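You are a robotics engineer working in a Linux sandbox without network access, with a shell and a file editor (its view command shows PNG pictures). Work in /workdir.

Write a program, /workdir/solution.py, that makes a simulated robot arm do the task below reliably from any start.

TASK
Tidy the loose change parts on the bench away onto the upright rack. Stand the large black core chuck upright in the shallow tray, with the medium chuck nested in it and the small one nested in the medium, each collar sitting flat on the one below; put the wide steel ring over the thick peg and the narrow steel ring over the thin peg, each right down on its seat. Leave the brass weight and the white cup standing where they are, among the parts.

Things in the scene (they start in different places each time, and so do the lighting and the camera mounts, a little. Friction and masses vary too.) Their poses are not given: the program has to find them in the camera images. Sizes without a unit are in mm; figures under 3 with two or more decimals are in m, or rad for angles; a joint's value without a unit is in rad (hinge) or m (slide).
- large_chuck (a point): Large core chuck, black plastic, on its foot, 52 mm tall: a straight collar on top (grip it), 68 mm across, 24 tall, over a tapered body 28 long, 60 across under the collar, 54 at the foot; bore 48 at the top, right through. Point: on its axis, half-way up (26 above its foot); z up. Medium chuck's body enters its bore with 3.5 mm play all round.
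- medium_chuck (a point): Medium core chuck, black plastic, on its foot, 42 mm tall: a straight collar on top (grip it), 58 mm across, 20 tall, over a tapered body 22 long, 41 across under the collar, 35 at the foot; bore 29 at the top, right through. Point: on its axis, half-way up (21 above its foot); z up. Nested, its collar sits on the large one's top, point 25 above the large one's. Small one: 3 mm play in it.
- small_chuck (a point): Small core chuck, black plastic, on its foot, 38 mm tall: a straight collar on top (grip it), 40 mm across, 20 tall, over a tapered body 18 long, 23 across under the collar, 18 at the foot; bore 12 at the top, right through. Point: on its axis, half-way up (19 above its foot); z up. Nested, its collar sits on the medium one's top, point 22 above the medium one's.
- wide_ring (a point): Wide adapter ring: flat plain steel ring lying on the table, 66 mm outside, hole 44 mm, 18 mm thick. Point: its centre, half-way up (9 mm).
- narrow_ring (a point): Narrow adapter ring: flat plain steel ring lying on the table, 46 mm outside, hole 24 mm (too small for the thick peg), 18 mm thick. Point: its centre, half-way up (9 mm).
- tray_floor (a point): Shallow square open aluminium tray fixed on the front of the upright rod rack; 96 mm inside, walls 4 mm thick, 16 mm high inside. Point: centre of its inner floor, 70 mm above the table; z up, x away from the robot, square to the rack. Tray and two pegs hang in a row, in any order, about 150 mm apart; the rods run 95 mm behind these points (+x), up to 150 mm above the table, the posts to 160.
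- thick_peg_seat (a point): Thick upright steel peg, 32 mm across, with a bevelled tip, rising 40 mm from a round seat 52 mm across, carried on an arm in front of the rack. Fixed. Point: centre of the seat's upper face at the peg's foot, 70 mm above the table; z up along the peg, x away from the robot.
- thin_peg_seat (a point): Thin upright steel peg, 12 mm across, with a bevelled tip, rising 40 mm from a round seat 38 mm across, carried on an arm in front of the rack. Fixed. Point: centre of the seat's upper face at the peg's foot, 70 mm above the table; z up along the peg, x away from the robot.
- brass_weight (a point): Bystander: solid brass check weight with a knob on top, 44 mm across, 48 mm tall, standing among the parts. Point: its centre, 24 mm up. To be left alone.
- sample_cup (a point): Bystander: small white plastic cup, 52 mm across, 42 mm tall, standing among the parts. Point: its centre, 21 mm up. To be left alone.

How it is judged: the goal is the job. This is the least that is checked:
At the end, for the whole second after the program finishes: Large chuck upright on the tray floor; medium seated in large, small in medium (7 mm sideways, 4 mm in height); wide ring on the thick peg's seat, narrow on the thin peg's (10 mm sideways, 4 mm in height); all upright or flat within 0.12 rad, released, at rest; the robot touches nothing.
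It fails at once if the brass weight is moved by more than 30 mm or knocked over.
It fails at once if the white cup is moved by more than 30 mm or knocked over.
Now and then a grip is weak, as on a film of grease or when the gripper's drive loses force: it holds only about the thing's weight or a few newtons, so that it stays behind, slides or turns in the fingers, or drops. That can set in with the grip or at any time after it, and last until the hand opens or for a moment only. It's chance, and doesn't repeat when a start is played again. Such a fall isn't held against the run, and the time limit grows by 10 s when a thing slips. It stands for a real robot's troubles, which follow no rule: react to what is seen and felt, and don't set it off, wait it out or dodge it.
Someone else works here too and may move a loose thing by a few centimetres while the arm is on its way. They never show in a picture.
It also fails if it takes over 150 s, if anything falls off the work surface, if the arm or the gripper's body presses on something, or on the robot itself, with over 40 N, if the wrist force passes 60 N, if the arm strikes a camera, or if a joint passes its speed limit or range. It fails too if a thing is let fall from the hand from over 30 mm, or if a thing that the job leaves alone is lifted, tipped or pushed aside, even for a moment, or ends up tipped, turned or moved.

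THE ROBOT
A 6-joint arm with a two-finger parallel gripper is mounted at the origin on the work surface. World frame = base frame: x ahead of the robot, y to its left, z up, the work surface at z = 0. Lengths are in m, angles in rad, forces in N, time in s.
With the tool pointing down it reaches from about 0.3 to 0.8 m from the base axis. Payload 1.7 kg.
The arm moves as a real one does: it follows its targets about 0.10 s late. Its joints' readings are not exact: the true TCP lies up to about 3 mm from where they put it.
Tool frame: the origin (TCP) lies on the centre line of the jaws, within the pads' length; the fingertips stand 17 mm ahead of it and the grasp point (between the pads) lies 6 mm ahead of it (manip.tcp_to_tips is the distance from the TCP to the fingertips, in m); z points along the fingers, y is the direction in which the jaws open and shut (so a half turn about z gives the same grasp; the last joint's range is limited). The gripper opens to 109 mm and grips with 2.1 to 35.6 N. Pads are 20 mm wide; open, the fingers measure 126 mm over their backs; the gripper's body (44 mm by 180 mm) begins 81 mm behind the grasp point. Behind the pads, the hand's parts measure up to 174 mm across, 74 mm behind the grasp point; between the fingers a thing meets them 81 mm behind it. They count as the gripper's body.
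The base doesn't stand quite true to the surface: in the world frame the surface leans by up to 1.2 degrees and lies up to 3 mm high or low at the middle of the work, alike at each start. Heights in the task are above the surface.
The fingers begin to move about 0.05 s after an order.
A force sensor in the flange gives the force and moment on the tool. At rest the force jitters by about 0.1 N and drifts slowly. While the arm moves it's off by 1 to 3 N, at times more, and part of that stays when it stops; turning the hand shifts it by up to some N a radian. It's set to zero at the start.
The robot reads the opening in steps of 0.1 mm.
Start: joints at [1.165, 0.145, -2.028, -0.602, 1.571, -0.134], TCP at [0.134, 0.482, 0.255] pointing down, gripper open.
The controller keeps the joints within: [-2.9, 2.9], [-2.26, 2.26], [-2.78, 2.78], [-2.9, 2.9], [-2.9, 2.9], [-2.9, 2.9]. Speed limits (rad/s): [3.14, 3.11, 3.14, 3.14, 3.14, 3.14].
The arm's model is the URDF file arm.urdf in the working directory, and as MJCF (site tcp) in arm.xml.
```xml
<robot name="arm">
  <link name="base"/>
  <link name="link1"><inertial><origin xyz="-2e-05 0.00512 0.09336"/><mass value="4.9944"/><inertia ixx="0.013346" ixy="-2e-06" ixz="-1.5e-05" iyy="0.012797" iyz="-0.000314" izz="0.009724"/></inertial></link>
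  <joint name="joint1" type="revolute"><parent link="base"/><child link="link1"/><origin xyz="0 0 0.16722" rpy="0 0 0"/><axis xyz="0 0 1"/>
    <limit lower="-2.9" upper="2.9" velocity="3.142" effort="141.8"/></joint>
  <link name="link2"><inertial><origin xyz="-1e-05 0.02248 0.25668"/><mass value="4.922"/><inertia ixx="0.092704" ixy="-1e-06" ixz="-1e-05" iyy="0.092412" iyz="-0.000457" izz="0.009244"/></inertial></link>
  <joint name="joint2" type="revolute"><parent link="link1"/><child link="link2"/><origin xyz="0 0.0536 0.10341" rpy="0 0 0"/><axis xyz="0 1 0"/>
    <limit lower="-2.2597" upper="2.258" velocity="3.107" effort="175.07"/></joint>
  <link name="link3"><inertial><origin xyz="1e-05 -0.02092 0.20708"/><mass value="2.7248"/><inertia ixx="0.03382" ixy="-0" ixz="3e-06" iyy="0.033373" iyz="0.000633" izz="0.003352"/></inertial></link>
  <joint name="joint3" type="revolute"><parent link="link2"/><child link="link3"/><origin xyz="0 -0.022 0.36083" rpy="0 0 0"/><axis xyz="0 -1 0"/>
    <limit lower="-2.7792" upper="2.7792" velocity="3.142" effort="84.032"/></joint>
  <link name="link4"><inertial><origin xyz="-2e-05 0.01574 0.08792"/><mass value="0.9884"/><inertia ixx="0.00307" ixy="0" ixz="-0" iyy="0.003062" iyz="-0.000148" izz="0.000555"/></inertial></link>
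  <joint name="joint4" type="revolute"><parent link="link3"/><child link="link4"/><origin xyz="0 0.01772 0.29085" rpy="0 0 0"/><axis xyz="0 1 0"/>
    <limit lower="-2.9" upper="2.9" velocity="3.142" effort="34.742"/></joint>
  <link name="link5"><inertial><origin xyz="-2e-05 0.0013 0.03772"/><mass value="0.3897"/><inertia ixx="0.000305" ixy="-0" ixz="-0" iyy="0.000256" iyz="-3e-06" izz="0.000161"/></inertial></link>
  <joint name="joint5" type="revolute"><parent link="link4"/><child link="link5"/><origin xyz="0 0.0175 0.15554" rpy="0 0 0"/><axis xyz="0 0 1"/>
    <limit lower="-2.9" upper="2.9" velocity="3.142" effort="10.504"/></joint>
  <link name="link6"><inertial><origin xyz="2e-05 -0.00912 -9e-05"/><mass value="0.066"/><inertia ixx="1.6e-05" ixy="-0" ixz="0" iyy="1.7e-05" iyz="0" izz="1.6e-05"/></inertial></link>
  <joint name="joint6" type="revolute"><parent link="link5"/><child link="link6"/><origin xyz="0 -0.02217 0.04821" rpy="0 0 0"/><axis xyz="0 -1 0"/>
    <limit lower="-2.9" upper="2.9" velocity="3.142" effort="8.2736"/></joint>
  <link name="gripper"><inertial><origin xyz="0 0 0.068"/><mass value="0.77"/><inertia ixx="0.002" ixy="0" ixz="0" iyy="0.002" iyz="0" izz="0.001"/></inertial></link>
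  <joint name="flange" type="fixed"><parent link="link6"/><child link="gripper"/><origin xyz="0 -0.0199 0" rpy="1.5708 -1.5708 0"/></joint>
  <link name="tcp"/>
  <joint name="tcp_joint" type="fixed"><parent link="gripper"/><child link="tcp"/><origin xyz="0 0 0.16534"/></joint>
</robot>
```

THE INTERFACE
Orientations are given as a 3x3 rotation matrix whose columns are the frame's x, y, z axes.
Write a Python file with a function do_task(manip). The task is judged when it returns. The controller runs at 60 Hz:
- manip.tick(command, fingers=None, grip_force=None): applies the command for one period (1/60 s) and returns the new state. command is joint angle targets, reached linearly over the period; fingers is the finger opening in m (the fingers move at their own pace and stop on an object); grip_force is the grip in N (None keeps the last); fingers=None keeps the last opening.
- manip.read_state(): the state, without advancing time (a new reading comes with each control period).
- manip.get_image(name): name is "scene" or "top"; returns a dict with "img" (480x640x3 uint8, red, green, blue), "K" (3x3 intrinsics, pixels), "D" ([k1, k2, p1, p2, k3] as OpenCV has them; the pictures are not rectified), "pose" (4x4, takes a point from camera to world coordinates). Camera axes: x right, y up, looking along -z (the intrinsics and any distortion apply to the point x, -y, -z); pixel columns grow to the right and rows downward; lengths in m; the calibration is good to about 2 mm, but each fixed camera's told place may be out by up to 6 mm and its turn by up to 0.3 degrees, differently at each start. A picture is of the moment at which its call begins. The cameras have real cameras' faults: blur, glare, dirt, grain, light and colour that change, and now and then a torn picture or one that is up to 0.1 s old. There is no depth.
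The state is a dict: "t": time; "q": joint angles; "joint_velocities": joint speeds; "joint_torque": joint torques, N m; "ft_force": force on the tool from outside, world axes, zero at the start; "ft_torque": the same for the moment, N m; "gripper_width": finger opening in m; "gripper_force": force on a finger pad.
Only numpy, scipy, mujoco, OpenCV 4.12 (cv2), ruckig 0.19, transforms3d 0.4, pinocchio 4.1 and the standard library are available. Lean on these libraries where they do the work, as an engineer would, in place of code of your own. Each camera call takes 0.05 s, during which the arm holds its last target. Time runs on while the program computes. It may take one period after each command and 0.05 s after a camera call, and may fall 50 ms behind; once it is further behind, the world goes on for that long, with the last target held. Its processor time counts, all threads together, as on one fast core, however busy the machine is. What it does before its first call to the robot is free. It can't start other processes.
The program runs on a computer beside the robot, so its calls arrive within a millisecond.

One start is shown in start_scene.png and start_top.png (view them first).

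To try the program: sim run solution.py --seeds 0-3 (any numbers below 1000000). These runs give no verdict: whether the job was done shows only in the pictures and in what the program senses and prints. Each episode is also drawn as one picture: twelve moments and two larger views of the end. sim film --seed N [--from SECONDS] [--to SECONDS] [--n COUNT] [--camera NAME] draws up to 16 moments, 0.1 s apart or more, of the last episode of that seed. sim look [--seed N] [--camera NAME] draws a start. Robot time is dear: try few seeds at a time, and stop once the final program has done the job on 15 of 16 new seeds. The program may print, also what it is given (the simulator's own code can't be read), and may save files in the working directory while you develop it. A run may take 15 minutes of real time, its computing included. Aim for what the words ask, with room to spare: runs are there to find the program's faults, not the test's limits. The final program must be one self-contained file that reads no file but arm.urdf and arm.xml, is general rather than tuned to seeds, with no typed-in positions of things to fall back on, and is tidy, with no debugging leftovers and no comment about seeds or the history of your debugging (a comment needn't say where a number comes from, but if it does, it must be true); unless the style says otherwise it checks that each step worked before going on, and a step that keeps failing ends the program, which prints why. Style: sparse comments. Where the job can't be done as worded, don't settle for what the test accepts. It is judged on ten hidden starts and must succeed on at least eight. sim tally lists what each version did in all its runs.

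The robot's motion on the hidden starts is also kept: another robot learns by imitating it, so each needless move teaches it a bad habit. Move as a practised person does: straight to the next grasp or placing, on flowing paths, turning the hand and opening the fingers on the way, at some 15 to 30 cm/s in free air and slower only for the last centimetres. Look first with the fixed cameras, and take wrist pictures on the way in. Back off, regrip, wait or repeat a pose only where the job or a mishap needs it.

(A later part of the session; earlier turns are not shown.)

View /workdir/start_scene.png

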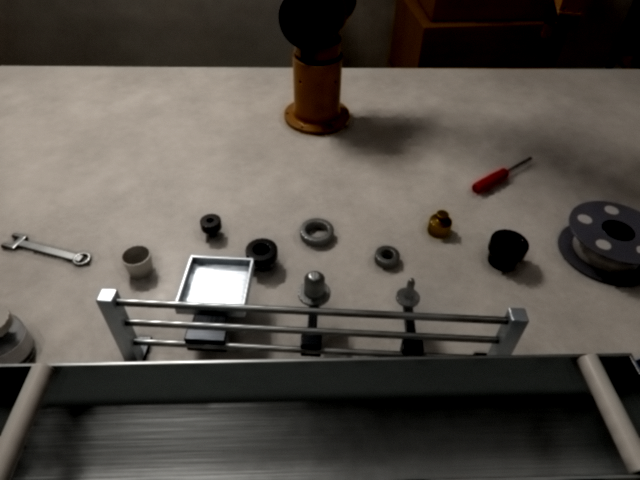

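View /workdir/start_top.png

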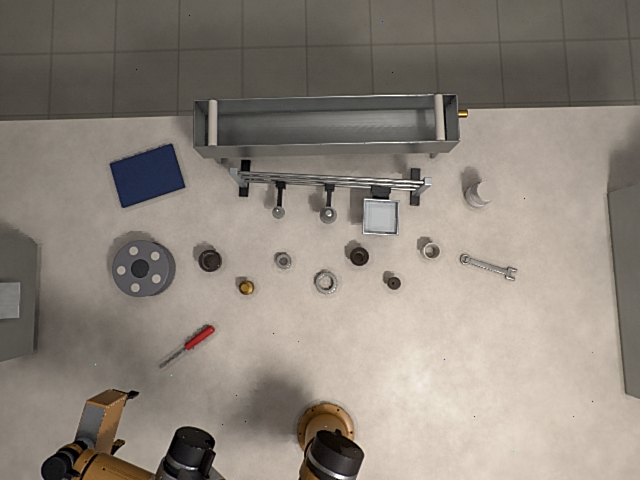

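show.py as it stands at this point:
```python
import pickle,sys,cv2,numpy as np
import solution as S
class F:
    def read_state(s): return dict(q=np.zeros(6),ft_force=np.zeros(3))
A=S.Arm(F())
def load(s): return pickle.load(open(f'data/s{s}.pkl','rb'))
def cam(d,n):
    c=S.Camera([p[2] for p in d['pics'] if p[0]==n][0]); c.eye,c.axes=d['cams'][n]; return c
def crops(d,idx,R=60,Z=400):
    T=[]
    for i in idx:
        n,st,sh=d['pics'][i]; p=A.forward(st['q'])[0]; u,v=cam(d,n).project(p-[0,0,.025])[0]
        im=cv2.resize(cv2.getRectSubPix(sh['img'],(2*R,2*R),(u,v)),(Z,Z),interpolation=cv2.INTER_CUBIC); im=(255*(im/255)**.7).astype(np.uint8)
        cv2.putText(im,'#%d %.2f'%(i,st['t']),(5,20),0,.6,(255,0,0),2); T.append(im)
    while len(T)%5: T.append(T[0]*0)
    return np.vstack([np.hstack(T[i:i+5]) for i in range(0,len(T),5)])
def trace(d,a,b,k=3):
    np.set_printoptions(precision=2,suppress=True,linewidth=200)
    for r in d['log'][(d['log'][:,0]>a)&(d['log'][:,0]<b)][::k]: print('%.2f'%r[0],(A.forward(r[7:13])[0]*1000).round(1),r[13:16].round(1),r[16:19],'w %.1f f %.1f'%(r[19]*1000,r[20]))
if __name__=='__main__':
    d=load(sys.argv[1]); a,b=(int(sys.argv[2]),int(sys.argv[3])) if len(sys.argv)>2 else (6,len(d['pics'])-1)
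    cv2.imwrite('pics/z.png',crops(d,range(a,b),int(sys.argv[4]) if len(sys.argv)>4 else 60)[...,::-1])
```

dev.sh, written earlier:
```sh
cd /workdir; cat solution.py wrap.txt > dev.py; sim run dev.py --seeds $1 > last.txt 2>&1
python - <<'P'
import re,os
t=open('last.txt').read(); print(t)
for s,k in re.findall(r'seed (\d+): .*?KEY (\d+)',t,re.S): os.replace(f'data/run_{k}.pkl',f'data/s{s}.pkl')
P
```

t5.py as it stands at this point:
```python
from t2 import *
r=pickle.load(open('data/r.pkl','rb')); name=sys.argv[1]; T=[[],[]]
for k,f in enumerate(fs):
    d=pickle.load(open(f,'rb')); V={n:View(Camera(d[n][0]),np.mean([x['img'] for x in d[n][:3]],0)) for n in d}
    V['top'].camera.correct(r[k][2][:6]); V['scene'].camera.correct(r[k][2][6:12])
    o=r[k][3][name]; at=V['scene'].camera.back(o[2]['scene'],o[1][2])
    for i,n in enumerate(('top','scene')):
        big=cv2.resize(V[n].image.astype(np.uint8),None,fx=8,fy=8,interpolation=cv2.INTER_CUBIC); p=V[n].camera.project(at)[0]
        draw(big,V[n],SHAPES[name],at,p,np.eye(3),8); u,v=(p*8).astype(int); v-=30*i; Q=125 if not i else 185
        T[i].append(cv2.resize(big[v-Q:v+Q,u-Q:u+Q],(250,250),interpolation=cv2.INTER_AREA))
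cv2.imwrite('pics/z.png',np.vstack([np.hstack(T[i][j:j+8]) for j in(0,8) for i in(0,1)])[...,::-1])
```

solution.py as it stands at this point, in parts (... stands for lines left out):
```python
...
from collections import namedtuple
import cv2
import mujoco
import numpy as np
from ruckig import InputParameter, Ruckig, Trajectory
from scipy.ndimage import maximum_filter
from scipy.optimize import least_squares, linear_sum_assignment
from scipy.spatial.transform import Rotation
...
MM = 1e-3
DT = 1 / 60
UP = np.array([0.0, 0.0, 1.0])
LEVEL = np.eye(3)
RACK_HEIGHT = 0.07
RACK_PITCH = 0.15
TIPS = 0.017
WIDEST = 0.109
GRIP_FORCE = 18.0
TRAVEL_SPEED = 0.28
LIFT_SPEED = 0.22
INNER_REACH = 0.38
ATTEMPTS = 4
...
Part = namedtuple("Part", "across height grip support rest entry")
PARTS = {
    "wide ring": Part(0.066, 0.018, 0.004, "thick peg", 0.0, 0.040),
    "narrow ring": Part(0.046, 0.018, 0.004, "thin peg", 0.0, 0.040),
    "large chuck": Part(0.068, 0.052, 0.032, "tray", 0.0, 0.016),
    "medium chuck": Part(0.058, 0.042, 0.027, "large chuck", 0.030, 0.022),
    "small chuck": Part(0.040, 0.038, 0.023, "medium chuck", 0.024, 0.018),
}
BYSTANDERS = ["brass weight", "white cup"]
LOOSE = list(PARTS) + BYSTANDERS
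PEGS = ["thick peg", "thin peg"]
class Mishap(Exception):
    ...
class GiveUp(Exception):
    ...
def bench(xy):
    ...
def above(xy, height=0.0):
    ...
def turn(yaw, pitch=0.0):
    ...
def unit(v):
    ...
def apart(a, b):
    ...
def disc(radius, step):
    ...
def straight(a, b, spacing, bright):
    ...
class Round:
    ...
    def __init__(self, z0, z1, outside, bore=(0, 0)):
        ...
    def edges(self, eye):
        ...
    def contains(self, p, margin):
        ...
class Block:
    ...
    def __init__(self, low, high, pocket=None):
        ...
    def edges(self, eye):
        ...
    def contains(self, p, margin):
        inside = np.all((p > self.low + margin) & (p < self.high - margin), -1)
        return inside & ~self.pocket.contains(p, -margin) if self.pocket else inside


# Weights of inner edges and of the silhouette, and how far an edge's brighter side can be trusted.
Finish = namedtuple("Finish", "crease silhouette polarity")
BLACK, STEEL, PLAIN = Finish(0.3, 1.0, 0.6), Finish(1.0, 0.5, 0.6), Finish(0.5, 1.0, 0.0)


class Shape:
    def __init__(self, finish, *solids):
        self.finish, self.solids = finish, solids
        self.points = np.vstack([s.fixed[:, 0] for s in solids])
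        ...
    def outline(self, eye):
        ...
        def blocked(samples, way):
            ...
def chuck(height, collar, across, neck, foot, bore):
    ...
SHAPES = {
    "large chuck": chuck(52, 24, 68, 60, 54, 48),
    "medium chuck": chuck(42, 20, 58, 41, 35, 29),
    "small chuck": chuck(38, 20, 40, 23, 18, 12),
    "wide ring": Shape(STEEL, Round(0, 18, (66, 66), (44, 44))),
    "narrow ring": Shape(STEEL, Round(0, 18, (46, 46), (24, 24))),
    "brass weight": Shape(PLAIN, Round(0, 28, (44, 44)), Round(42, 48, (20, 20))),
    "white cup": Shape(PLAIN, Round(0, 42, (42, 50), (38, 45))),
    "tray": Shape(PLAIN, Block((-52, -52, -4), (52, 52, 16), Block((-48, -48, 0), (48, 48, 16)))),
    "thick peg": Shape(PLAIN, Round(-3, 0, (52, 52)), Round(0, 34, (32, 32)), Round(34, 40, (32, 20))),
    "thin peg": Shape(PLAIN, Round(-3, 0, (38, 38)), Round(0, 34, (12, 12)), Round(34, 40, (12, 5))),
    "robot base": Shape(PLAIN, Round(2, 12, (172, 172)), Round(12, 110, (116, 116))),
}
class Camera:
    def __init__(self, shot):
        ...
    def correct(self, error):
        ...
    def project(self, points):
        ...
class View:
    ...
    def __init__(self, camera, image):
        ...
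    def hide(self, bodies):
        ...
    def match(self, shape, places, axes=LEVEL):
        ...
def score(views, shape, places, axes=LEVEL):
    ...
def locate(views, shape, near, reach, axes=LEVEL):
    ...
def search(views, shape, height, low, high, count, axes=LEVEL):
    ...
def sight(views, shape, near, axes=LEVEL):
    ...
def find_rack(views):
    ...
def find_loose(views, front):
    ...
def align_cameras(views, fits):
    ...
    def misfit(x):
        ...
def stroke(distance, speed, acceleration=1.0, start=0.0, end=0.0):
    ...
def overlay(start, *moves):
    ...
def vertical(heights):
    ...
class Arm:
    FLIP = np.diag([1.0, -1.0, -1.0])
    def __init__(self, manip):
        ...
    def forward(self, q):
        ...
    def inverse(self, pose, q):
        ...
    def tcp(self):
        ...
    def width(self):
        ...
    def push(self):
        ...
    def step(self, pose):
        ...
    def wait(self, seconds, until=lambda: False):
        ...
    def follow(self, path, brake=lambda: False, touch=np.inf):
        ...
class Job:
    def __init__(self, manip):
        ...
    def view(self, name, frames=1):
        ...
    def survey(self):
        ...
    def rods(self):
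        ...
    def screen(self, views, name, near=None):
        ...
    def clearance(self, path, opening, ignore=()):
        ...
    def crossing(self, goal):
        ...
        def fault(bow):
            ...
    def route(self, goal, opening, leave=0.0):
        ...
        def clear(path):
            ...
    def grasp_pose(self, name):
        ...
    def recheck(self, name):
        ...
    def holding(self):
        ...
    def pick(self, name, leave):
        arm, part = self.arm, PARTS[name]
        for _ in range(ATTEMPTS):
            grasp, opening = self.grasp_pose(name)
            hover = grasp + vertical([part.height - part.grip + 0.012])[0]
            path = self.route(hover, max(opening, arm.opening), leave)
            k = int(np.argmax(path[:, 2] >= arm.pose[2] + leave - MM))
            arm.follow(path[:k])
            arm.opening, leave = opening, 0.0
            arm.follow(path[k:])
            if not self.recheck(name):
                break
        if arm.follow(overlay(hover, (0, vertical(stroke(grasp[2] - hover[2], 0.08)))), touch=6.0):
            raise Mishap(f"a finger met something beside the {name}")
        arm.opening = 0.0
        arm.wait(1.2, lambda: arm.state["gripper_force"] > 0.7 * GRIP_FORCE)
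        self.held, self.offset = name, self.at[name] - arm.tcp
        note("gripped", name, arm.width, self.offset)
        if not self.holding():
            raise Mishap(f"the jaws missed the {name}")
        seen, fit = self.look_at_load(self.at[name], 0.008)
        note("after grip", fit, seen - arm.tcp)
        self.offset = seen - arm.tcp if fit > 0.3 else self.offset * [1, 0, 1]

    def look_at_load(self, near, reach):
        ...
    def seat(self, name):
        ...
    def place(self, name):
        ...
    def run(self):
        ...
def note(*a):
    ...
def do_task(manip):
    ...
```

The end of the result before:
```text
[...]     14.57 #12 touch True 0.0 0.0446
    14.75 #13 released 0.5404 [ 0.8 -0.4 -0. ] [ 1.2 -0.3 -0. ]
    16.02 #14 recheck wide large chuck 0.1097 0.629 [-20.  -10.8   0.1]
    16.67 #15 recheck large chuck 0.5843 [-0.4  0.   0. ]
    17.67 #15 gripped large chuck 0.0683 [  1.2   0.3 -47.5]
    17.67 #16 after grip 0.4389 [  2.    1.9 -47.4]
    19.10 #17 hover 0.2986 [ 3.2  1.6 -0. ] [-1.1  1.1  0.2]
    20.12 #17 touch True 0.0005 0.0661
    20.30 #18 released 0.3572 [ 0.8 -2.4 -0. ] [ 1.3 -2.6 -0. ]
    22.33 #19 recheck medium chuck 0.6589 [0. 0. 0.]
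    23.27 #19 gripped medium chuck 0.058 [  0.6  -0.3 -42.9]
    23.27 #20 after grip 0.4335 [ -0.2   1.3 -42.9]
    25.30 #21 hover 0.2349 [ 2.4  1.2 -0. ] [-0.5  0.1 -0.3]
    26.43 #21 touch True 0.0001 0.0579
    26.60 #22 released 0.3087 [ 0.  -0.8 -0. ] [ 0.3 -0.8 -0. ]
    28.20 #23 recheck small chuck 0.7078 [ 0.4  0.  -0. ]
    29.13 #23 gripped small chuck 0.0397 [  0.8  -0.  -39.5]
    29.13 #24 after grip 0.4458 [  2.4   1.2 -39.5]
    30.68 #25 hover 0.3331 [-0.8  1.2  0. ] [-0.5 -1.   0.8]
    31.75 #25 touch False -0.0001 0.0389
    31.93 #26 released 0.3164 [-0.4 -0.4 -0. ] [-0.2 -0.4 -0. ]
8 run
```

```bash
cd /workdir; cat > t7.py <<'E'
from show import *
T=[]
for s in (2,5,6,8,9):
    d=load(s); c=cam(d,'scene'); row=[]
    for t,i,a in d['notes']:
        if a[0]=='gripped': name=a[1]; off=a[3]
        if a[0] in('after grip','hover','released') and 'ring' in name:
            st,sh=d['pics'][i][1:]; tcp=A.forward(st['q'])[0]
            off=a[2] if a[0]=='after grip' else off+a[2] if a[0]=='hover' else off+a[2]
            at=tcp+off; im=(255*(sh['img']/255)**.7).astype(np.uint8); big=cv2.resize(im,None,fx=5,fy=5,interpolation=cv2.INTER_CUBIC)
            for p in c.project(at+S.SHAPES[name].outline(c.eye-at)[0]): cv2.circle(big,tuple(int(x) for x in p*5+2),1,(0,255,0),-1)
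            u,v=(c.project(at+[0,0,.01])[0]*5).astype(int); im=big[v-165:v+165,u-165:u+165].copy(); cv2.putText(im,'%d %s %.2f'%(s,a[0],a[1]),(5,20),0,.6,(255,0,0),2); row.append(im)
    T.append(np.hstack(row))
cv2.imwrite('pics/z.png',np.vstack(T)[...,::-1])
E
python t7.py
```

View /workdir/pics/z.png

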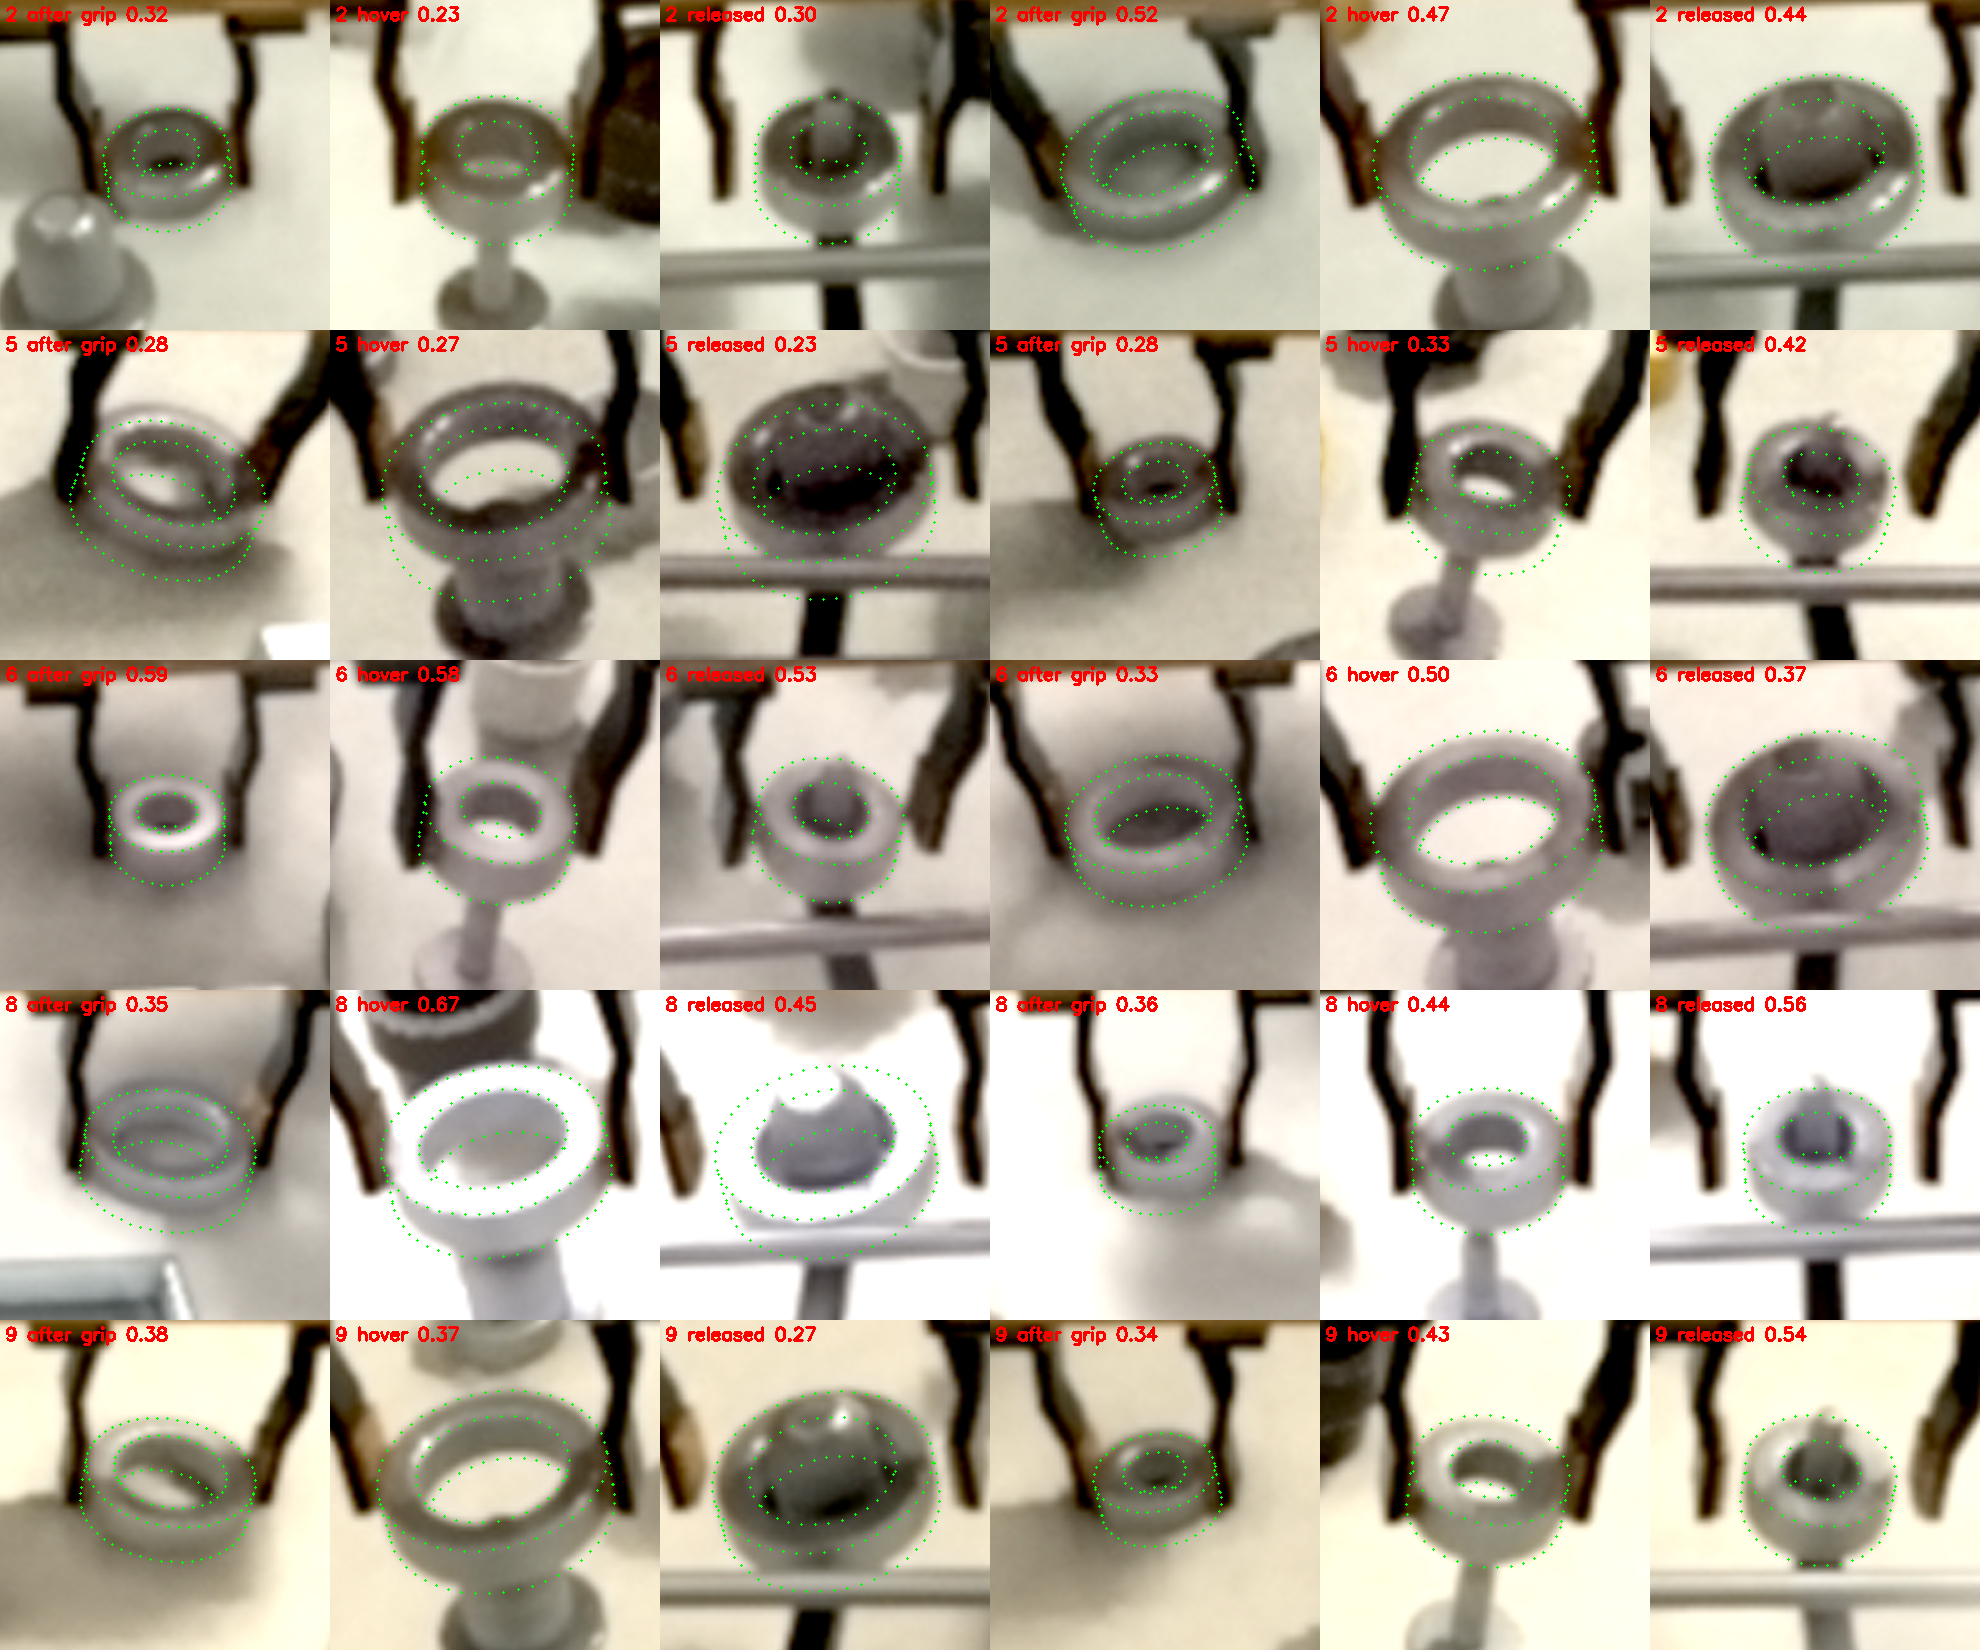

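```bash
cd /workdir; cat > t8.py <<'E'
from show import *
from multiprocessing import Pool
np.set_printoptions(precision=2,suppress=True,linewidth=200)
cases=[]
for s in range(10):
    d=load(s); c=cam(d,'scene'); ys=[]
    for t,i,a in d['notes']:
        if a[0]=='after grip': off=a[2]
        if a[0]=='hover': ys.append((off+a[2])[1])
    yb=np.median(ys)
    for t,i,a in d['notes']:
        if a[0] in('recheck',): ri=i
        if a[0]=='gripped':
            name=a[1]; off=a[3]; st,sh=d['pics'][ri][1:]
            tcp=A.forward(d['log'][np.argmin(abs(d['log'][:,0]-t))][7:13])[0]
            cases.append((name,'table',S.View(c,sh['img']),tcp+off,None,0))
        if a[0] in('hover','released'):
            st,sh=d['pics'][i][1:]; tcp=A.forward(st['q'])[0]
            cases.append((name,a[0],S.View(c,sh['img']),tcp+[off[0],yb,off[2]],tcp,st['gripper_width']))
def fingers(tcp,w):
    return [tcp+S.Block((-10,sg*w*500-(sg<0)*9,-17),(10,sg*w*500+(sg>0)*9,60)).corners for sg in(-1,1)]
def ev(a):
    kind,fin,mask=a; out=''
    for ph in('table','hover','released'):
        E=[]
        for name,p,v,at,tcp,w in cases:
            if p!=ph or kind not in name: continue
            sh=S.SHAPES[name]; sh.finish=S.Finish(*fin)
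            if kind=='chuck': S.BLACK=sh.finish
            v.hide(fingers(tcp,w) if mask and tcp is not None else [])
            f,sc=S.locate([v],sh,at,.014); E.append(np.r_[(f-at)[:2]*1000,sc])
        E=np.array(E); out+=' | %s mean %s sd %s max %.1f min %.2f'%(ph[:3],E[:,:2].mean(0).round(1),E[:,:2].std(0).round(1),np.hypot(*E[:,:2].T).max(),E[:,2].min())
    return str(a)+out
if __name__=='__main__':
  with Pool(4) as p:
    for o in p.map(ev,[('ring',f,m) for f in[(1,.5,.6),(.5,1,0),(1,1,0),(.2,1,0),(.5,1,.3),(.5,1,.6),(1,1,.3)] for m in(0,1)]+[('chuck',f,m) for f in[(.3,1,.6),(.3,1,.3),(.6,1,.6),(.1,1,.6)] for m in (0,1)]): print(o)
E
OMP_NUM_THREADS=1 python t8.py
```

```text
('ring', (1, 0.5, 0.6), 0) | tab mean [ 1.3 -0.2] sd [1.4 0.7] max 5.6 min 0.34 | hov mean [-1.2  0.1] sd [1.3 0.4] max 4.4 min 0.23 | rel mean [-1.8  0.1] sd [3.  0.9] max 14.0 min 0.18
('ring', (1, 0.5, 0.6), 1) | tab mean [ 1.3 -0.2] sd [1.4 0.7] max 5.6 min 0.34 | hov mean [-1.2  0.3] sd [1.3 0.7] max 4.6 min 0.25 | rel mean [-1.7  0.2] sd [2.7 1.1] max 12.5 min 0.19
('ring', (0.5, 1, 0), 0) | tab mean [ 0.4 -0.5] sd [2.1 2.1] max 12.2 min 0.39 | hov mean [-2.  0.] sd [1.3 0.8] max 4.8 min 0.34 | rel mean [-1.1 -0.2] sd [1.4 0.7] max 3.2 min 0.35
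('ring', (0.5, 1, 0), 1) | tab mean [ 0.4 -0.5] sd [2.1 2.1] max 12.2 min 0.39 | hov mean [-2.  -0.1] sd [1.3 0.7] max 4.8 min 0.44 | rel mean [-1.1 -0.1] sd [1.4 0.8] max 3.2 min 0.35
('ring', (1, 1, 0), 0) | tab mean [ 0.3 -0. ] sd [1.2 0.8] max 3.7 min 0.40 | hov mean [-1.9 -0. ] sd [1.3 0.7] max 4.8 min 0.31 | rel mean [-1.2 -0.2] sd [1.3 0.7] max 3.3 min 0.38
('ring', (1, 1, 0), 1) | tab mean [ 0.3 -0. ] sd [1.2 0.8] max 3.7 min 0.40 | hov mean [-1.9 -0.1] sd [1.3 0.7] max 4.8 min 0.40 | rel mean [-1.2 -0. ] sd [1.2 0.7] max 3.4 min 0.37
('ring', (0.2, 1, 0), 0) | tab mean [ 0.7 -0.8] sd [2.7 2.6] max 12.4 min 0.40 | hov mean [-2.1  0. ] sd [1.4 0.8] max 4.8 min 0.36 | rel mean [-1.1 -0.2] sd [1.5 0.7] max 3.2 min 0.31
('ring', (0.2, 1, 0), 1) | tab mean [ 0.7 -0.8] sd [2.7 2.6] max 12.4 min 0.40 | hov mean [-2.1 -0. ] sd [1.3 0.7] max 4.8 min 0.43 | rel mean [-1.1 -0.1] sd [1.5 0.8] max 3.2 min 0.31
('ring', (0.5, 1, 0.3), 0) | tab mean [ 1.1 -0.9] sd [2.4 2.5] max 12.2 min 0.39 | hov mean [-1.8  0. ] sd [1.3 0.6] max 4.8 min 0.34 | rel mean [-1.1 -0.2] sd [1.3 0.7] max 3.2 min 0.33
('ring', (0.5, 1, 0.3), 1) | tab mean [ 1.1 -0.9] sd [2.4 2.5] max 12.2 min 0.39 | hov mean [-1.8 -0.1] sd [1.3 0.7] max 4.8 min 0.43 | rel mean [-1.1 -0.2] sd [1.3 0.8] max 3.2 min 0.34
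('ring', (0.5, 1, 0.6), 0) | tab mean [ 1.3 -1. ] sd [2.5 2.5] max 12.4 min 0.40 | hov mean [-1.6  0. ] sd [1.3 0.5] max 4.8 min 0.34 | rel mean [-1.1 -0.2] sd [1.3 0.6] max 3.2 min 0.32
('ring', (0.5, 1, 0.6), 1) | tab mean [ 1.3 -1. ] sd [2.5 2.5] max 12.4 min 0.40 | hov mean [-1.7  0. ] sd [1.3 0.7] max 4.8 min 0.44 | rel mean [-1.1 -0.1] sd [1.2 0.8] max 3.2 min 0.32
('ring', (1, 1, 0.3), 0) | tab mean [ 0.8 -0.1] sd [0.9 0.6] max 2.5 min 0.38 | hov mean [-1.6  0.1] sd [1.3 0.5] max 4.8 min 0.30 | rel mean [-1.1 -0.2] sd [1.2 0.6] max 3.3 min 0.34
('ring', (1, 1, 0.3), 1) | tab mean [ 0.8 -0.1] sd [0.9 0.6] max 2.5 min 0.38 | hov mean [-1.7  0.1] sd [1.2 0.6] max 4.8 min 0.36 | rel mean [-1.2 -0.1] sd [1.2 0.8] max 4.0 min 0.34
('chuck', (0.3, 1, 0.6), 0) | tab mean [-0.1  0.1] sd [0.4 0.2] max 1.2 min 0.33 | hov mean [ 0.3 -0.2] sd [1.2 1. ] max 4.1 min 0.18 | rel mean [ 0.2 -0.2] sd [1.7 1.4] max 6.2 min 0.26
('chuck', (0.3, 1, 0.6), 1) | tab mean [-0.1  0.1] sd [0.4 0.2] max 1.2 min 0.33 | hov mean [ 0.1 -0. ] sd [1.2 1.3] max 4.0 min 0.16 | rel mean [ 0.2 -0.1] sd [1.7 1.4] max 6.5 min 0.26
('chuck', (0.3, 1, 0.3), 0) | tab mean [-0.1  0.1] sd [0.4 0.2] max 0.9 min 0.41 | hov mean [ 0.3 -0.3] sd [1.4 1.7] max 9.0 min 0.19 | rel mean [ 0.2 -0.2] sd [1.6 1.2] max 6.2 min 0.28
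('chuck', (0.3, 1, 0.3), 1) | tab mean [-0.1  0.1] sd [0.4 0.2] max 0.9 min 0.41 | hov mean [0.2 0.1] sd [1.1 1. ] max 4.0 min 0.18 | rel mean [0.2 0. ] sd [1.7 1.3] max 6.5 min 0.28
('chuck', (0.6, 1, 0.6), 0) | tab mean [-0.1  0.1] sd [0.4 0.3] max 0.9 min 0.29 | hov mean [ 0.2 -0.3] sd [1.3 1. ] max 4.1 min 0.15 | rel mean [-0.1 -0.2] sd [1.7 1.2] max 6.6 min 0.21
('chuck', (0.6, 1, 0.6), 1) | tab mean [-0.1  0.1] sd [0.4 0.3] max 0.9 min 0.29 | hov mean [-0.1  0.1] sd [1.2 1.2] max 4.1 min 0.13 | rel mean [-0.1 -0.1] sd [1.7 1.1] max 6.8 min 0.21
('chuck', (0.1, 1, 0.6), 0) | tab mean [-0.   0.1] sd [0.4 0.2] max 1.6 min 0.36 | hov mean [0.1 0. ] sd [2.3 1.8] max 13.4 min 0.21 | rel mean [ 0.3 -0.2] sd [1.6 1.4] max 5.9 min 0.31
('chuck', (0.1, 1, 0.6), 1) | tab mean [-0.   0.1] sd [0.4 0.2] max 1.6 min 0.36 | hov mean [-0.  -0.3] sd [1.2 1.6] max 4.2 min 0.21 | rel mean [ 0.3 -0.2] sd [1.7 1.5] max 6.2 min 0.31
```

```bash
cd /workdir; sed -i 's/Finish(1.0, 0.5, 0.6)/Finish(1.0, 1.0, 0.3)/' solution.py; sed -i "s/^    r.get_image('scene'); r.get_image('top')/    jobs[0].arm.wait(1.0); r.get_image('scene'); r.get_image('top')/" wrap.txt; bash dev.sh 10-17 | grep -E "seed.*ran|peaks|Stopped|Error|touch|hover" | cut -c1-260
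```

```text
seed 10: ran (34.08 s, 1.22 s of it while the program computed)
  peaks (forces smoothed over 0.04 s; joint_speed as a share of its limit): {'wrist_N': 3.48, 'joint_speed': 0.43}
    6.65 #8 hover 0.5794 [-3.2  2.   0. ] [-1.   0.3 -1. ]
    8.08 #8 touch True 0.0002 0.0652
    12.37 #12 hover 0.3418 [-2.8 -0.4  0. ] [-0.1  1.8  0.6]
    13.80 #12 touch False -0.0001 0.046
    17.88 #16 hover 0.3863 [-0.8  2.4  0. ] [-1.4 -0.8 -0.5]
    18.92 #16 touch False -0.0001 0.0667
    24.35 #20 hover 0.2651 [-0.8  1.2  0. ] [-1.   0.   0.3]
    25.50 #20 touch True -0.0 0.0567
    29.73 #24 hover 0.364 [-1.2  1.6  0. ] [-1.3  1.6  0.2]
    30.82 #24 touch True -0.0001 0.0388
seed 11: ran (33.42 s, 0.7 s of it while the program computed)
  peaks (forces smoothed over 0.04 s; joint_speed as a share of its limit): {'wrist_N': 4.48, 'joint_speed': 0.43}
    6.65 #8 hover 0.6435 [-1.6  0.8  0. ] [-1.4  0.  -0.4]
    8.10 #8 touch True 0.0 0.0666
    12.82 #12 hover 0.3896 [-2.  -1.2  0. ] [-0.9 -1.3 -0.9]
    14.25 #12 touch True 0.0002 0.0448
    18.63 #16 hover 0.3064 [-1.6  0.4  0. ] [-0.4 -2.   0.4]
    19.67 #16 touch False 0.0001 0.0661
    23.43 #20 hover 0.2206 [ 0.  -1.6 -0. ] [-0.6 -1.8  0.6]
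    24.57 #20 touch False -0.0001 0.0567
    29.08 #24 hover 0.1983 [-2.  -0.8  0. ] [ 0.1 -1.8  1.2]
    30.15 #24 touch False -0.0001 0.0397
seed 12: ran (31.46 s, 0.66 s of it while the program computed)
  peaks (forces smoothed over 0.04 s; joint_speed as a share of its limit): {'wrist_N': 4.16, 'joint_speed': 0.45}
    5.72 #8 hover 0.3729 [-2.4  0.4  0. ] [-0.8 -0.1  0.4]
    7.17 #8 touch True 0.0 0.046
    11.06 #12 hover 0.4515 [-2.8  0.   0. ] [-0.8 -0.1  0.7]
    12.49 #12 touch False -0.0001 0.0652
    17.01 #16 hover 0.5344 [-2.   1.2  0. ] [-0.6 -0.6  0.4]
    18.04 #16 touch False -0.0 0.0687
    21.82 #20 hover 0.3449 [-1.6 -1.6 -0. ] [-0.6 -1.4  0.9]
    22.96 #20 touch False -0.0001 0.0577
    27.12 #24 hover 0.2893 [0.8 2.  0. ] [-1.2 -0.2 -1. ]
    28.19 #24 touch True 0.0001 0.0388
seed 13: ran (34.77 s, 0.65 s of it while the program computed)
  peaks (forces smoothed over 0.04 s; joint_speed as a share of its limit): {'wrist_N': 4.2, 'joint_speed': 0.39}; upsets: ['chuck_large was moved 32 mm at 2.5 s']
    6.00 #8 hover 0.4062 [-2.   2.8  0. ] [-1.1  0.2 -1.1]
    7.43 #8 touch True 0.0002 0.0661
    12.60 #12 hover 0.3368 [-8.4  1.6  0.1] [-0.7  0.1  0.6]
    14.05 #12 touch True 0.0 0.046
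    18.78 #17 hover 0.3767 [-0.4 -0.4 -0. ] [-1.2  2.1 -0.7]
    19.82 #17 touch False -0.0001 0.0678
    25.48 #21 hover 0.2525 [1.2 2.  0. ] [-1.1  2.1 -0.3]
    26.63 #21 touch True -0.0 0.058
    30.43 #25 hover 0.279 [-1.6  0.4  0. ] [-0.9 -1.3  1.1]
    31.50 #25 touch False -0.0001 0.0397
seed 14: ran (34.08 s, 0.8 s of it while the program computed)
  peaks (forces smoothed over 0.04 s; joint_speed as a share of its limit): {'wrist_N': 3.9, 'joint_speed': 0.38}
    6.40 #8 hover 0.4966 [-1.2  0.   0. ] [-0.8 -0.8  1. ]
    7.83 #8 touch False -0.0 0.0666
    12.78 #12 hover 0.3268 [-4.   1.6  0. ] [-0.2 -1.9  0.6]
    14.23 #12 touch True -0.0 0.046
    18.77 #16 hover 0.3235 [4.4 4.8 0. ] [-1.2  1.2 -1.6]
    19.82 #16 touch True 0.0001 0.0662
    24.62 #20 hover 0.3752 [ 2.4  1.2 -0. ] [-1.5  1.8 -0.1]
    25.77 #20 touch True -0.0 0.0582
    29.75 #24 hover 0.3533 [ 0.8  0.4 -0. ] [-1.   1.8  0.4]
    30.82 #24 touch False -0.0001 0.0393
seed 15: ran (34.65 s, 1.0 s of it while the program computed)
  peaks (forces smoothed over 0.04 s; joint_speed as a share of its limit): {'wrist_N': 3.64, 'joint_speed': 0.43}
    6.52 #8 hover 0.3582 [-2.4 -1.2  0. ] [-0.6  0.2  0.6]
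    7.97 #8 touch True -0.0 0.0446
    11.68 #12 hover 0.4734 [-1.6 -1.6 -0. ] [-1.3  0.  -0.4]
    13.13 #12 touch True -0.0001 0.0666
    17.97 #16 hover 0.3664 [ 0.8 -1.2 -0. ] [-0.7 -0.  -0.7]
    19.00 #16 touch True 0.0001 0.0663
    24.95 #20 hover 0.2035 [-2.  -3.6 -0. ] [-0.6 -1.  -0.4]
    26.10 #20 touch True 0.0001 0.0565
    30.30 #24 hover 0.2776 [ 0.8 -1.2 -0. ] [-1.1  0.9  0.4]
    31.38 #24 touch True -0.0001 0.0388
seed 16: ran (35.88 s, 0.62 s of it while the program computed)
  peaks (forces smoothed over 0.04 s; joint_speed as a share of its limit): {'wrist_N': 4.13, 'joint_speed': 0.45}; upsets: ['chuck_large was moved 20 mm at 5.2 s']
    6.45 #8 hover 0.316 [ 4.4  3.6 -0. ] [-1.6  0.6 -1.2]
    7.87 #8 touch True 0.0006 0.0642
    12.08 #12 hover 0.3288 [-1.2  0.4  0. ] [-0.9  1.7  0.1]
    13.47 #12 touch True 0.001 0.0446
    18.48 #17 hover 0.4559 [-3.2  0.8  0. ] [-0.5  0.2  0.8]
    19.52 #17 touch False 0.0001 0.0671
    25.83 #21 hover 0.362 [-1.2 -4.8 -0. ] [-1.  -0.2 -0.4]
    26.98 #21 touch True 0.0001 0.0572
    31.55 #25 hover 0.4109 [-1.2 -0.4  0. ] [ 0.  -1.8  1. ]
    32.62 #25 touch False -0.0001 0.0397
seed 17: ran (33.83 s, 0.82 s of it while the program computed)
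  peaks (forces smoothed over 0.04 s; joint_speed as a share of its limit): {'wrist_N': 3.54, 'joint_speed': 0.46}
    6.15 #8 hover 0.4305 [-0.4  3.6  0. ] [-1.2  0.3 -1.2]
    7.60 #8 touch True 0.0002 0.0649
    11.42 #12 hover 0.3001 [-2.4  4.8  0.1] [-0.4  0.1  1.2]
    12.85 #12 touch False -0.0001 0.0456
    17.50 #16 hover 0.3936 [-0.8  2.4  0. ] [-0.6  1.5  0.2]
    18.53 #16 touch False -0.0 0.0671
    22.60 #20 hover 0.2686 [0.  0.4 0. ] [-1.3  0.5 -1.4]
    23.75 #20 touch True 0.0001 0.0584
    29.50 #24 hover 0.2767 [1.6 2.  0. ] [-0.3  1.9  0.8]
    30.58 #24 touch True -0.0001 0.0399
```

```bash
cd /workdir; python - <<'E'
from show import *
for s in range(18):
    d=load(s); L=d['log']; o=''
    for t,i,a in d['notes']:
        if a[0]=='gripped': t0=t; n=a[1]
        if a[0]=='touch':
            m=L[(L[:,0]>t0+.06)&(L[:,0]<t)]; o+=' | %s w%.1f-%.1f f%.0f-%.0f'%(n[:3],m[:,19].min()*1e3,m[:,19].max()*1e3,m[:,20].min(),m[:,20].max())
    print(s,o)
d=load(16); trace(d,12.9,13.7,2)
E
```

```text
0  | wid w66.1-66.1 f18-18 | nar w45.6-45.6 f18-18 | lar w68.1-68.1 f18-18 | med w57.8-57.8 f18-18 | sma w39.9-39.9 f18-18
1  | nar w44.9-44.9 f18-18 | wid w64.2-64.2 f18-18 | lar w66.1-66.7 f18-18 | med w56.5-58.5 f11-18 | sma w39.2-39.2 f18-18
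2  | nar w46.0-46.0 f18-18 | wid w65.2-65.2 f18-18 | lar w68.7-68.7 f18-18 | med w56.9-57.0 f18-18 | sma w38.8-38.8 f18-18
3  | nar w46.0-46.0 f18-18 | wid w64.4-64.4 f18-18 | lar w68.4-68.4 f18-18 | med w57.4-57.4 f18-18 | sma w38.9-39.7 f18-18
4  | wid w65.7-65.7 f18-18 | nar w46.0-46.0 f18-18 | lar w68.6-68.6 f18-18 | med w58.0-58.0 f18-18 | sma w39.7-39.7 f18-18
5  | wid w64.4-64.4 f18-18 | nar w45.5-45.5 f18-18 | lar w68.7-68.7 f18-18 | med w56.8-56.8 f18-18 | sma w38.8-38.8 f18-18
6  | nar w45.1-45.1 f18-18 | wid w66.2-66.2 f18-18 | lar w68.0-68.0 f18-18 | med w57.4-57.4 f18-18 | sma w38.8-38.8 f18-18
7  | wid w64.4-64.4 f18-18 | nar w45.6-45.6 f18-18 | lar w68.1-68.1 f18-18 | med w58.4-58.4 f18-18 | sma w39.6-39.6 f18-18
8  | wid w66.0-66.0 f18-18 | nar w44.6-44.6 f18-18 | lar w68.4-68.4 f18-18 | med w57.9-57.9 f18-18 | sma w38.9-39.1 f5-18
9  | wid w66.6-66.6 f18-18 | nar w44.6-44.6 f18-18 | lar w66.0-68.3 f18-21 | med w57.9-57.9 f18-18 | sma w38.8-39.7 f13-18
10  | wid w65.2-65.2 f18-18 | nar w46.0-46.0 f18-18 | lar w66.7-66.7 f18-18 | med w56.7-56.7 f18-18 | sma w38.8-38.8 f18-18
11  | wid w66.6-66.6 f18-18 | nar w44.8-44.8 f18-18 | lar w66.1-66.3 f14-18 | med w56.7-56.7 f18-18 | sma w39.7-39.7 f18-18
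12  | nar w46.0-46.0 f18-18 | wid w65.2-65.2 f18-18 | lar w68.7-68.7 f18-18 | med w57.7-57.7 f18-18 | sma w38.8-38.8 f18-18
13  | wid w66.1-66.1 f18-18 | nar w46.0-46.0 f18-18 | lar w67.8-67.8 f18-18 | med w58.0-58.0 f18-18 | sma w39.7-39.7 f18-18
14  | wid w66.6-66.6 f18-18 | nar w46.0-46.0 f18-18 | lar w66.2-66.2 f18-18 | med w58.2-58.2 f18-18 | sma w39.3-39.3 f19-19
15  | nar w44.6-44.8 f18-18 | wid w66.6-66.6 f18-18 | lar w66.3-66.3 f18-18 | med w56.5-56.5 f18-18 | sma w38.8-38.8 f18-18
16  | wid w64.2-65.2 f18-18 | nar w44.6-45.3 f18-18 | lar w67.1-67.1 f18-18 | med w57.2-57.2 f18-18 | sma w39.7-39.7 f18-18
17  | wid w64.9-64.9 f18-18 | nar w45.6-45.6 f18-18 | lar w67.1-67.1 f18-18 | med w58.4-58.4 f18-18 | sma w39.9-39.9 f18-18
12.92 [653.4   8.2 102.2] [-2.6  1.9 -1.7] [ 0.06  0.11 -0.08] w 44.6 f 18.0
12.95 [653.4   8.2 100.2] [-2.5  1.2 -2.1] [ 0.04  0.09 -0.06] w 44.6 f 18.0
12.98 [653.3   8.2  98.2] [-2.2  1.1 -1.2] [ 0.05  0.1  -0.08] w 44.6 f 18.0
13.02 [653.2   8.2  96.1] [-3.1  0.6 -1.6] [ 0.05  0.12 -0.08] w 44.6 f 18.0
13.05 [653.1   8.2  94.2] [-2.5  1.  -1.7] [ 0.05  0.11 -0.07] w 44.6 f 18.0
13.08 [653.    8.2  92.4] [-2.6  1.2 -1.4] [ 0.05  0.1  -0.07] w 44.6 f 18.0
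13.12 [652.8   8.3  90.8] [-2.4  1.3 -2. ] [ 0.05  0.1  -0.06] w 44.6 f 18.0
13.15 [652.7   8.3  89.6] [-2.1  0.7 -1.5] [ 0.03  0.11 -0.06] w 44.6 f 18.0
13.18 [652.7   8.3  88.9] [-2.5  1.3 -1.2] [ 0.04  0.13 -0.07] w 44.6 f 18.0
13.22 [652.7   8.3  88.4] [-2.3  0.9 -1.3] [ 0.03  0.12 -0.06] w 44.6 f 18.0
13.25 [652.8   8.3  88.2] [-1.9  1.3 -1. ] [ 0.04  0.1  -0.07] w 44.6 f 18.0
13.28 [653.    8.2  88.2] [-2.   1.2 -1. ] [ 0.04  0.1  -0.07] w 44.6 f 18.0
13.32 [653.1   8.2  88.1] [-2.2  1.1 -1. ] [ 0.04  0.1  -0.07] w 44.6 f 18.0
13.35 [653.2   8.2  87.9] [-2.4  1.2 -1. ] [ 0.05  0.11 -0.07] w 44.6 f 18.0
13.38 [653.2   8.2  87.6] [-2.1  1.4 -1. ] [ 0.04  0.1  -0.07] w 44.6 f 18.0
13.42 [653.2   8.2  87.3] [-1.8  1.1 -1. ] [ 0.04  0.09 -0.07] w 44.6 f 18.0
13.45 [653.4   8.2  87.1] [-2.7  1.4  2.8] [ 0.13  0.23 -0.07] w 44.6 f 18.0
13.48 [653.6   8.2  87.1] [-2.6  1.6  4.5] [ 0.14  0.29 -0.05] w 44.6 f 18.0
13.52 [653.7   8.2  87.1] [-2.6  1.3  3.8] [ 0.13  0.29 -0.05] w 44.6 f 18.0
13.55 [653.6   8.2  86.9] [-2.2  0.8  0.2] [ 0.    0.12 -0.06] w 46.4 f 0.0
13.58 [653.6   8.2  87. ] [-1.5  0.6  1.2] [ 0.04  0.08 -0.08] w 50.0 f 0.0
13.62 [653.6   8.2  86.9] [-2.1  1.2  0.1] [ 0.05  0.11 -0.07] w 54.3 f 0.0
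13.65 [653.6   8.2  87. ] [-1.9  1.2  0.9] [ 0.04  0.08 -0.07] w 59.1 f 0.0
```

```bash
cd /workdir; cat > t9.py <<'E'
from show import *
np.set_printoptions(precision=2,suppress=True,linewidth=200)
R={}
for s in [0]+list(range(2,18)):
    d=load(s); c=cam(d,'scene'); j=S.Job(F()); j.rack_yaw=0; seq=[]
    for t,i,a in d['notes']:
        if a[0]=='recheck': ri=i
        if a[0]=='gripped': seq.append([a[1],ri,0,0,a[3]])
        if a[0]=='hover': seq[-1][3]=i
        if a[0]=='released': seq[-1][2]=i
    for k,(n,ri,rel,hv,off) in enumerate(seq):
        j.at={m:p for m,p in d['at'].items() if m in S.PEGS+['tray',n]}
        nxt=seq[k+1][1] if k<4 else len(d['pics'])-2
        for var,sh in (('full',S.SHAPES[n]),('collar',S.Shape(S.BLACK,S.SHAPES[n].solids[0]))):
            if var=='collar' and 'ring' in n: continue
            for ph,i in (('absent',ri),('release',rel),('later',nxt),('hover',hv)):
                v=[S.View(c,d['pics'][i][2]['img'])]; j.screen(v,n); at=d['at'][n]
                if ph=='hover': at=A.forward(d['pics'][i][1]['q'])[0]+[off[0],.002,off[2]]
                f,sc=S.locate(v,sh,at,.008); R.setdefault((n,var,ph),[]).append(np.r_[sc,(f-at)[:2]*1000])
for k,v in sorted(R.items()):
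    v=np.array(v); print(k,'score %.2f %.2f %.2f'%(v[:,0].min(),np.median(v[:,0]),v[:,0].max()),v[:,1:].mean(0),v[:,1:].std(0),abs(v[:,1:]).max(0))
E
OMP_NUM_THREADS=1 python t9.py
```

```text
('large chuck', 'collar', 'absent') score 0.07 0.12 0.22 [ 4.54 -1.22] [4.18 5.59] [10. 10.]
('large chuck', 'collar', 'hover') score 0.21 0.28 0.39 [ 0.99 -0.09] [1.52 1.71] [5.2 2.8]
('large chuck', 'collar', 'later') score 0.29 0.40 0.51 [-0.31 -0.05] [1.22 1.03] [3.2 3.6]
('large chuck', 'collar', 'release') score 0.28 0.35 0.52 [-0.45  0.12] [1.69 0.47] [4.8 1.2]
('large chuck', 'full', 'absent') score 0.05 0.09 0.17 [ 4.82 -0.66] [4.73 6.39] [10. 10.]
('large chuck', 'full', 'hover') score 0.30 0.38 0.54 [-0.24 -0.  ] [1.69 1.52] [4.  3.2]
('large chuck', 'full', 'later') score 0.32 0.48 0.63 [-0.16  0.02] [0.8  0.37] [2.  0.8]
('large chuck', 'full', 'release') score 0.30 0.43 0.63 [ 0.16 -0.02] [0.66 0.29] [2.4 0.8]
('medium chuck', 'collar', 'absent') score 0.13 0.18 0.22 [ 1.08 -0.78] [6.58 3.37] [10.   6.8]
('medium chuck', 'collar', 'hover') score 0.20 0.33 0.42 [ 0.42 -0.45] [1.03 1.38] [2.  2.8]
('medium chuck', 'collar', 'later') score 0.28 0.45 0.56 [-0.21  0.24] [0.65 0.67] [1.6 2. ]
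('medium chuck', 'collar', 'release') score 0.27 0.36 0.49 [ 0. -0.] [0.43 0.36] [1.2 1.2]
('medium chuck', 'full', 'absent') score 0.14 0.18 0.23 [ 8.28 -1.32] [4.52 2.79] [10.   6.4]
('medium chuck', 'full', 'hover') score 0.18 0.30 0.38 [ 0.24 -0.54] [1.1  1.42] [2.  2.8]
('medium chuck', 'full', 'later') score 0.28 0.40 0.47 [-0.09  0.16] [0.59 0.7 ] [1.6 2.4]
('medium chuck', 'full', 'release') score 0.26 0.36 0.41 [ 0.05 -0.02] [0.19 0.09] [0.8 0.4]
('narrow ring', 'full', 'absent') score 0.03 0.14 0.19 [7.29 1.11] [4.27 4.72] [10.  8.]
('narrow ring', 'full', 'hover') score 0.29 0.37 0.51 [-2.42  0.07] [1.19 1.8 ] [5.2 2.8]
('narrow ring', 'full', 'later') score 0.30 0.59 0.69 [-0.02 -0.07] [0.4  0.37] [1.2 0.8]
('narrow ring', 'full', 'release') score 0.38 0.52 0.64 [ 0.19 -0.05] [0.46 0.27] [1.2 0.8]
('small chuck', 'collar', 'absent') score 0.16 0.24 0.35 [ 2.99 -0.38] [7.5  4.78] [10.   8.8]
('small chuck', 'collar', 'hover') score 0.22 0.32 0.44 [ 0.05 -0.56] [0.93 1.76] [2.  3.6]
('small chuck', 'collar', 'later') score 0.28 0.44 0.70 [0.14 0.07] [0.39 0.44] [1.2 0.8]
('small chuck', 'collar', 'release') score 0.28 0.39 0.54 [ 0.12 -0.05] [0.27 0.23] [0.8 0.8]
('small chuck', 'full', 'absent') score 0.10 0.21 0.31 [4.12 0.07] [7.75 4.02] [10.   6.4]
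('small chuck', 'full', 'hover') score 0.20 0.29 0.41 [-0.12 -0.71] [0.99 1.81] [2.  3.6]
('small chuck', 'full', 'later') score 0.25 0.38 0.56 [0.02 0.19] [0.48 0.44] [1.2 1.2]
('small chuck', 'full', 'release') score 0.25 0.35 0.46 [-0.02  0.02] [0.09 0.09] [0.4 0.4]
('wide ring', 'full', 'absent') score 0.08 0.15 0.19 [ 2.71 -0.21] [3.43 6.62] [10.   8.4]
('wide ring', 'full', 'hover') score 0.31 0.45 0.64 [-0.89  0.  ] [1.4  1.28] [3.6 3.2]
('wide ring', 'full', 'later') score 0.41 0.54 0.64 [-0.09 -0.07] [0.45 0.28] [1.2 0.8]
('wide ring', 'full', 'release') score 0.36 0.45 0.56 [ 0.14 -0.07] [0.47 0.28] [1.2 0.8]
```

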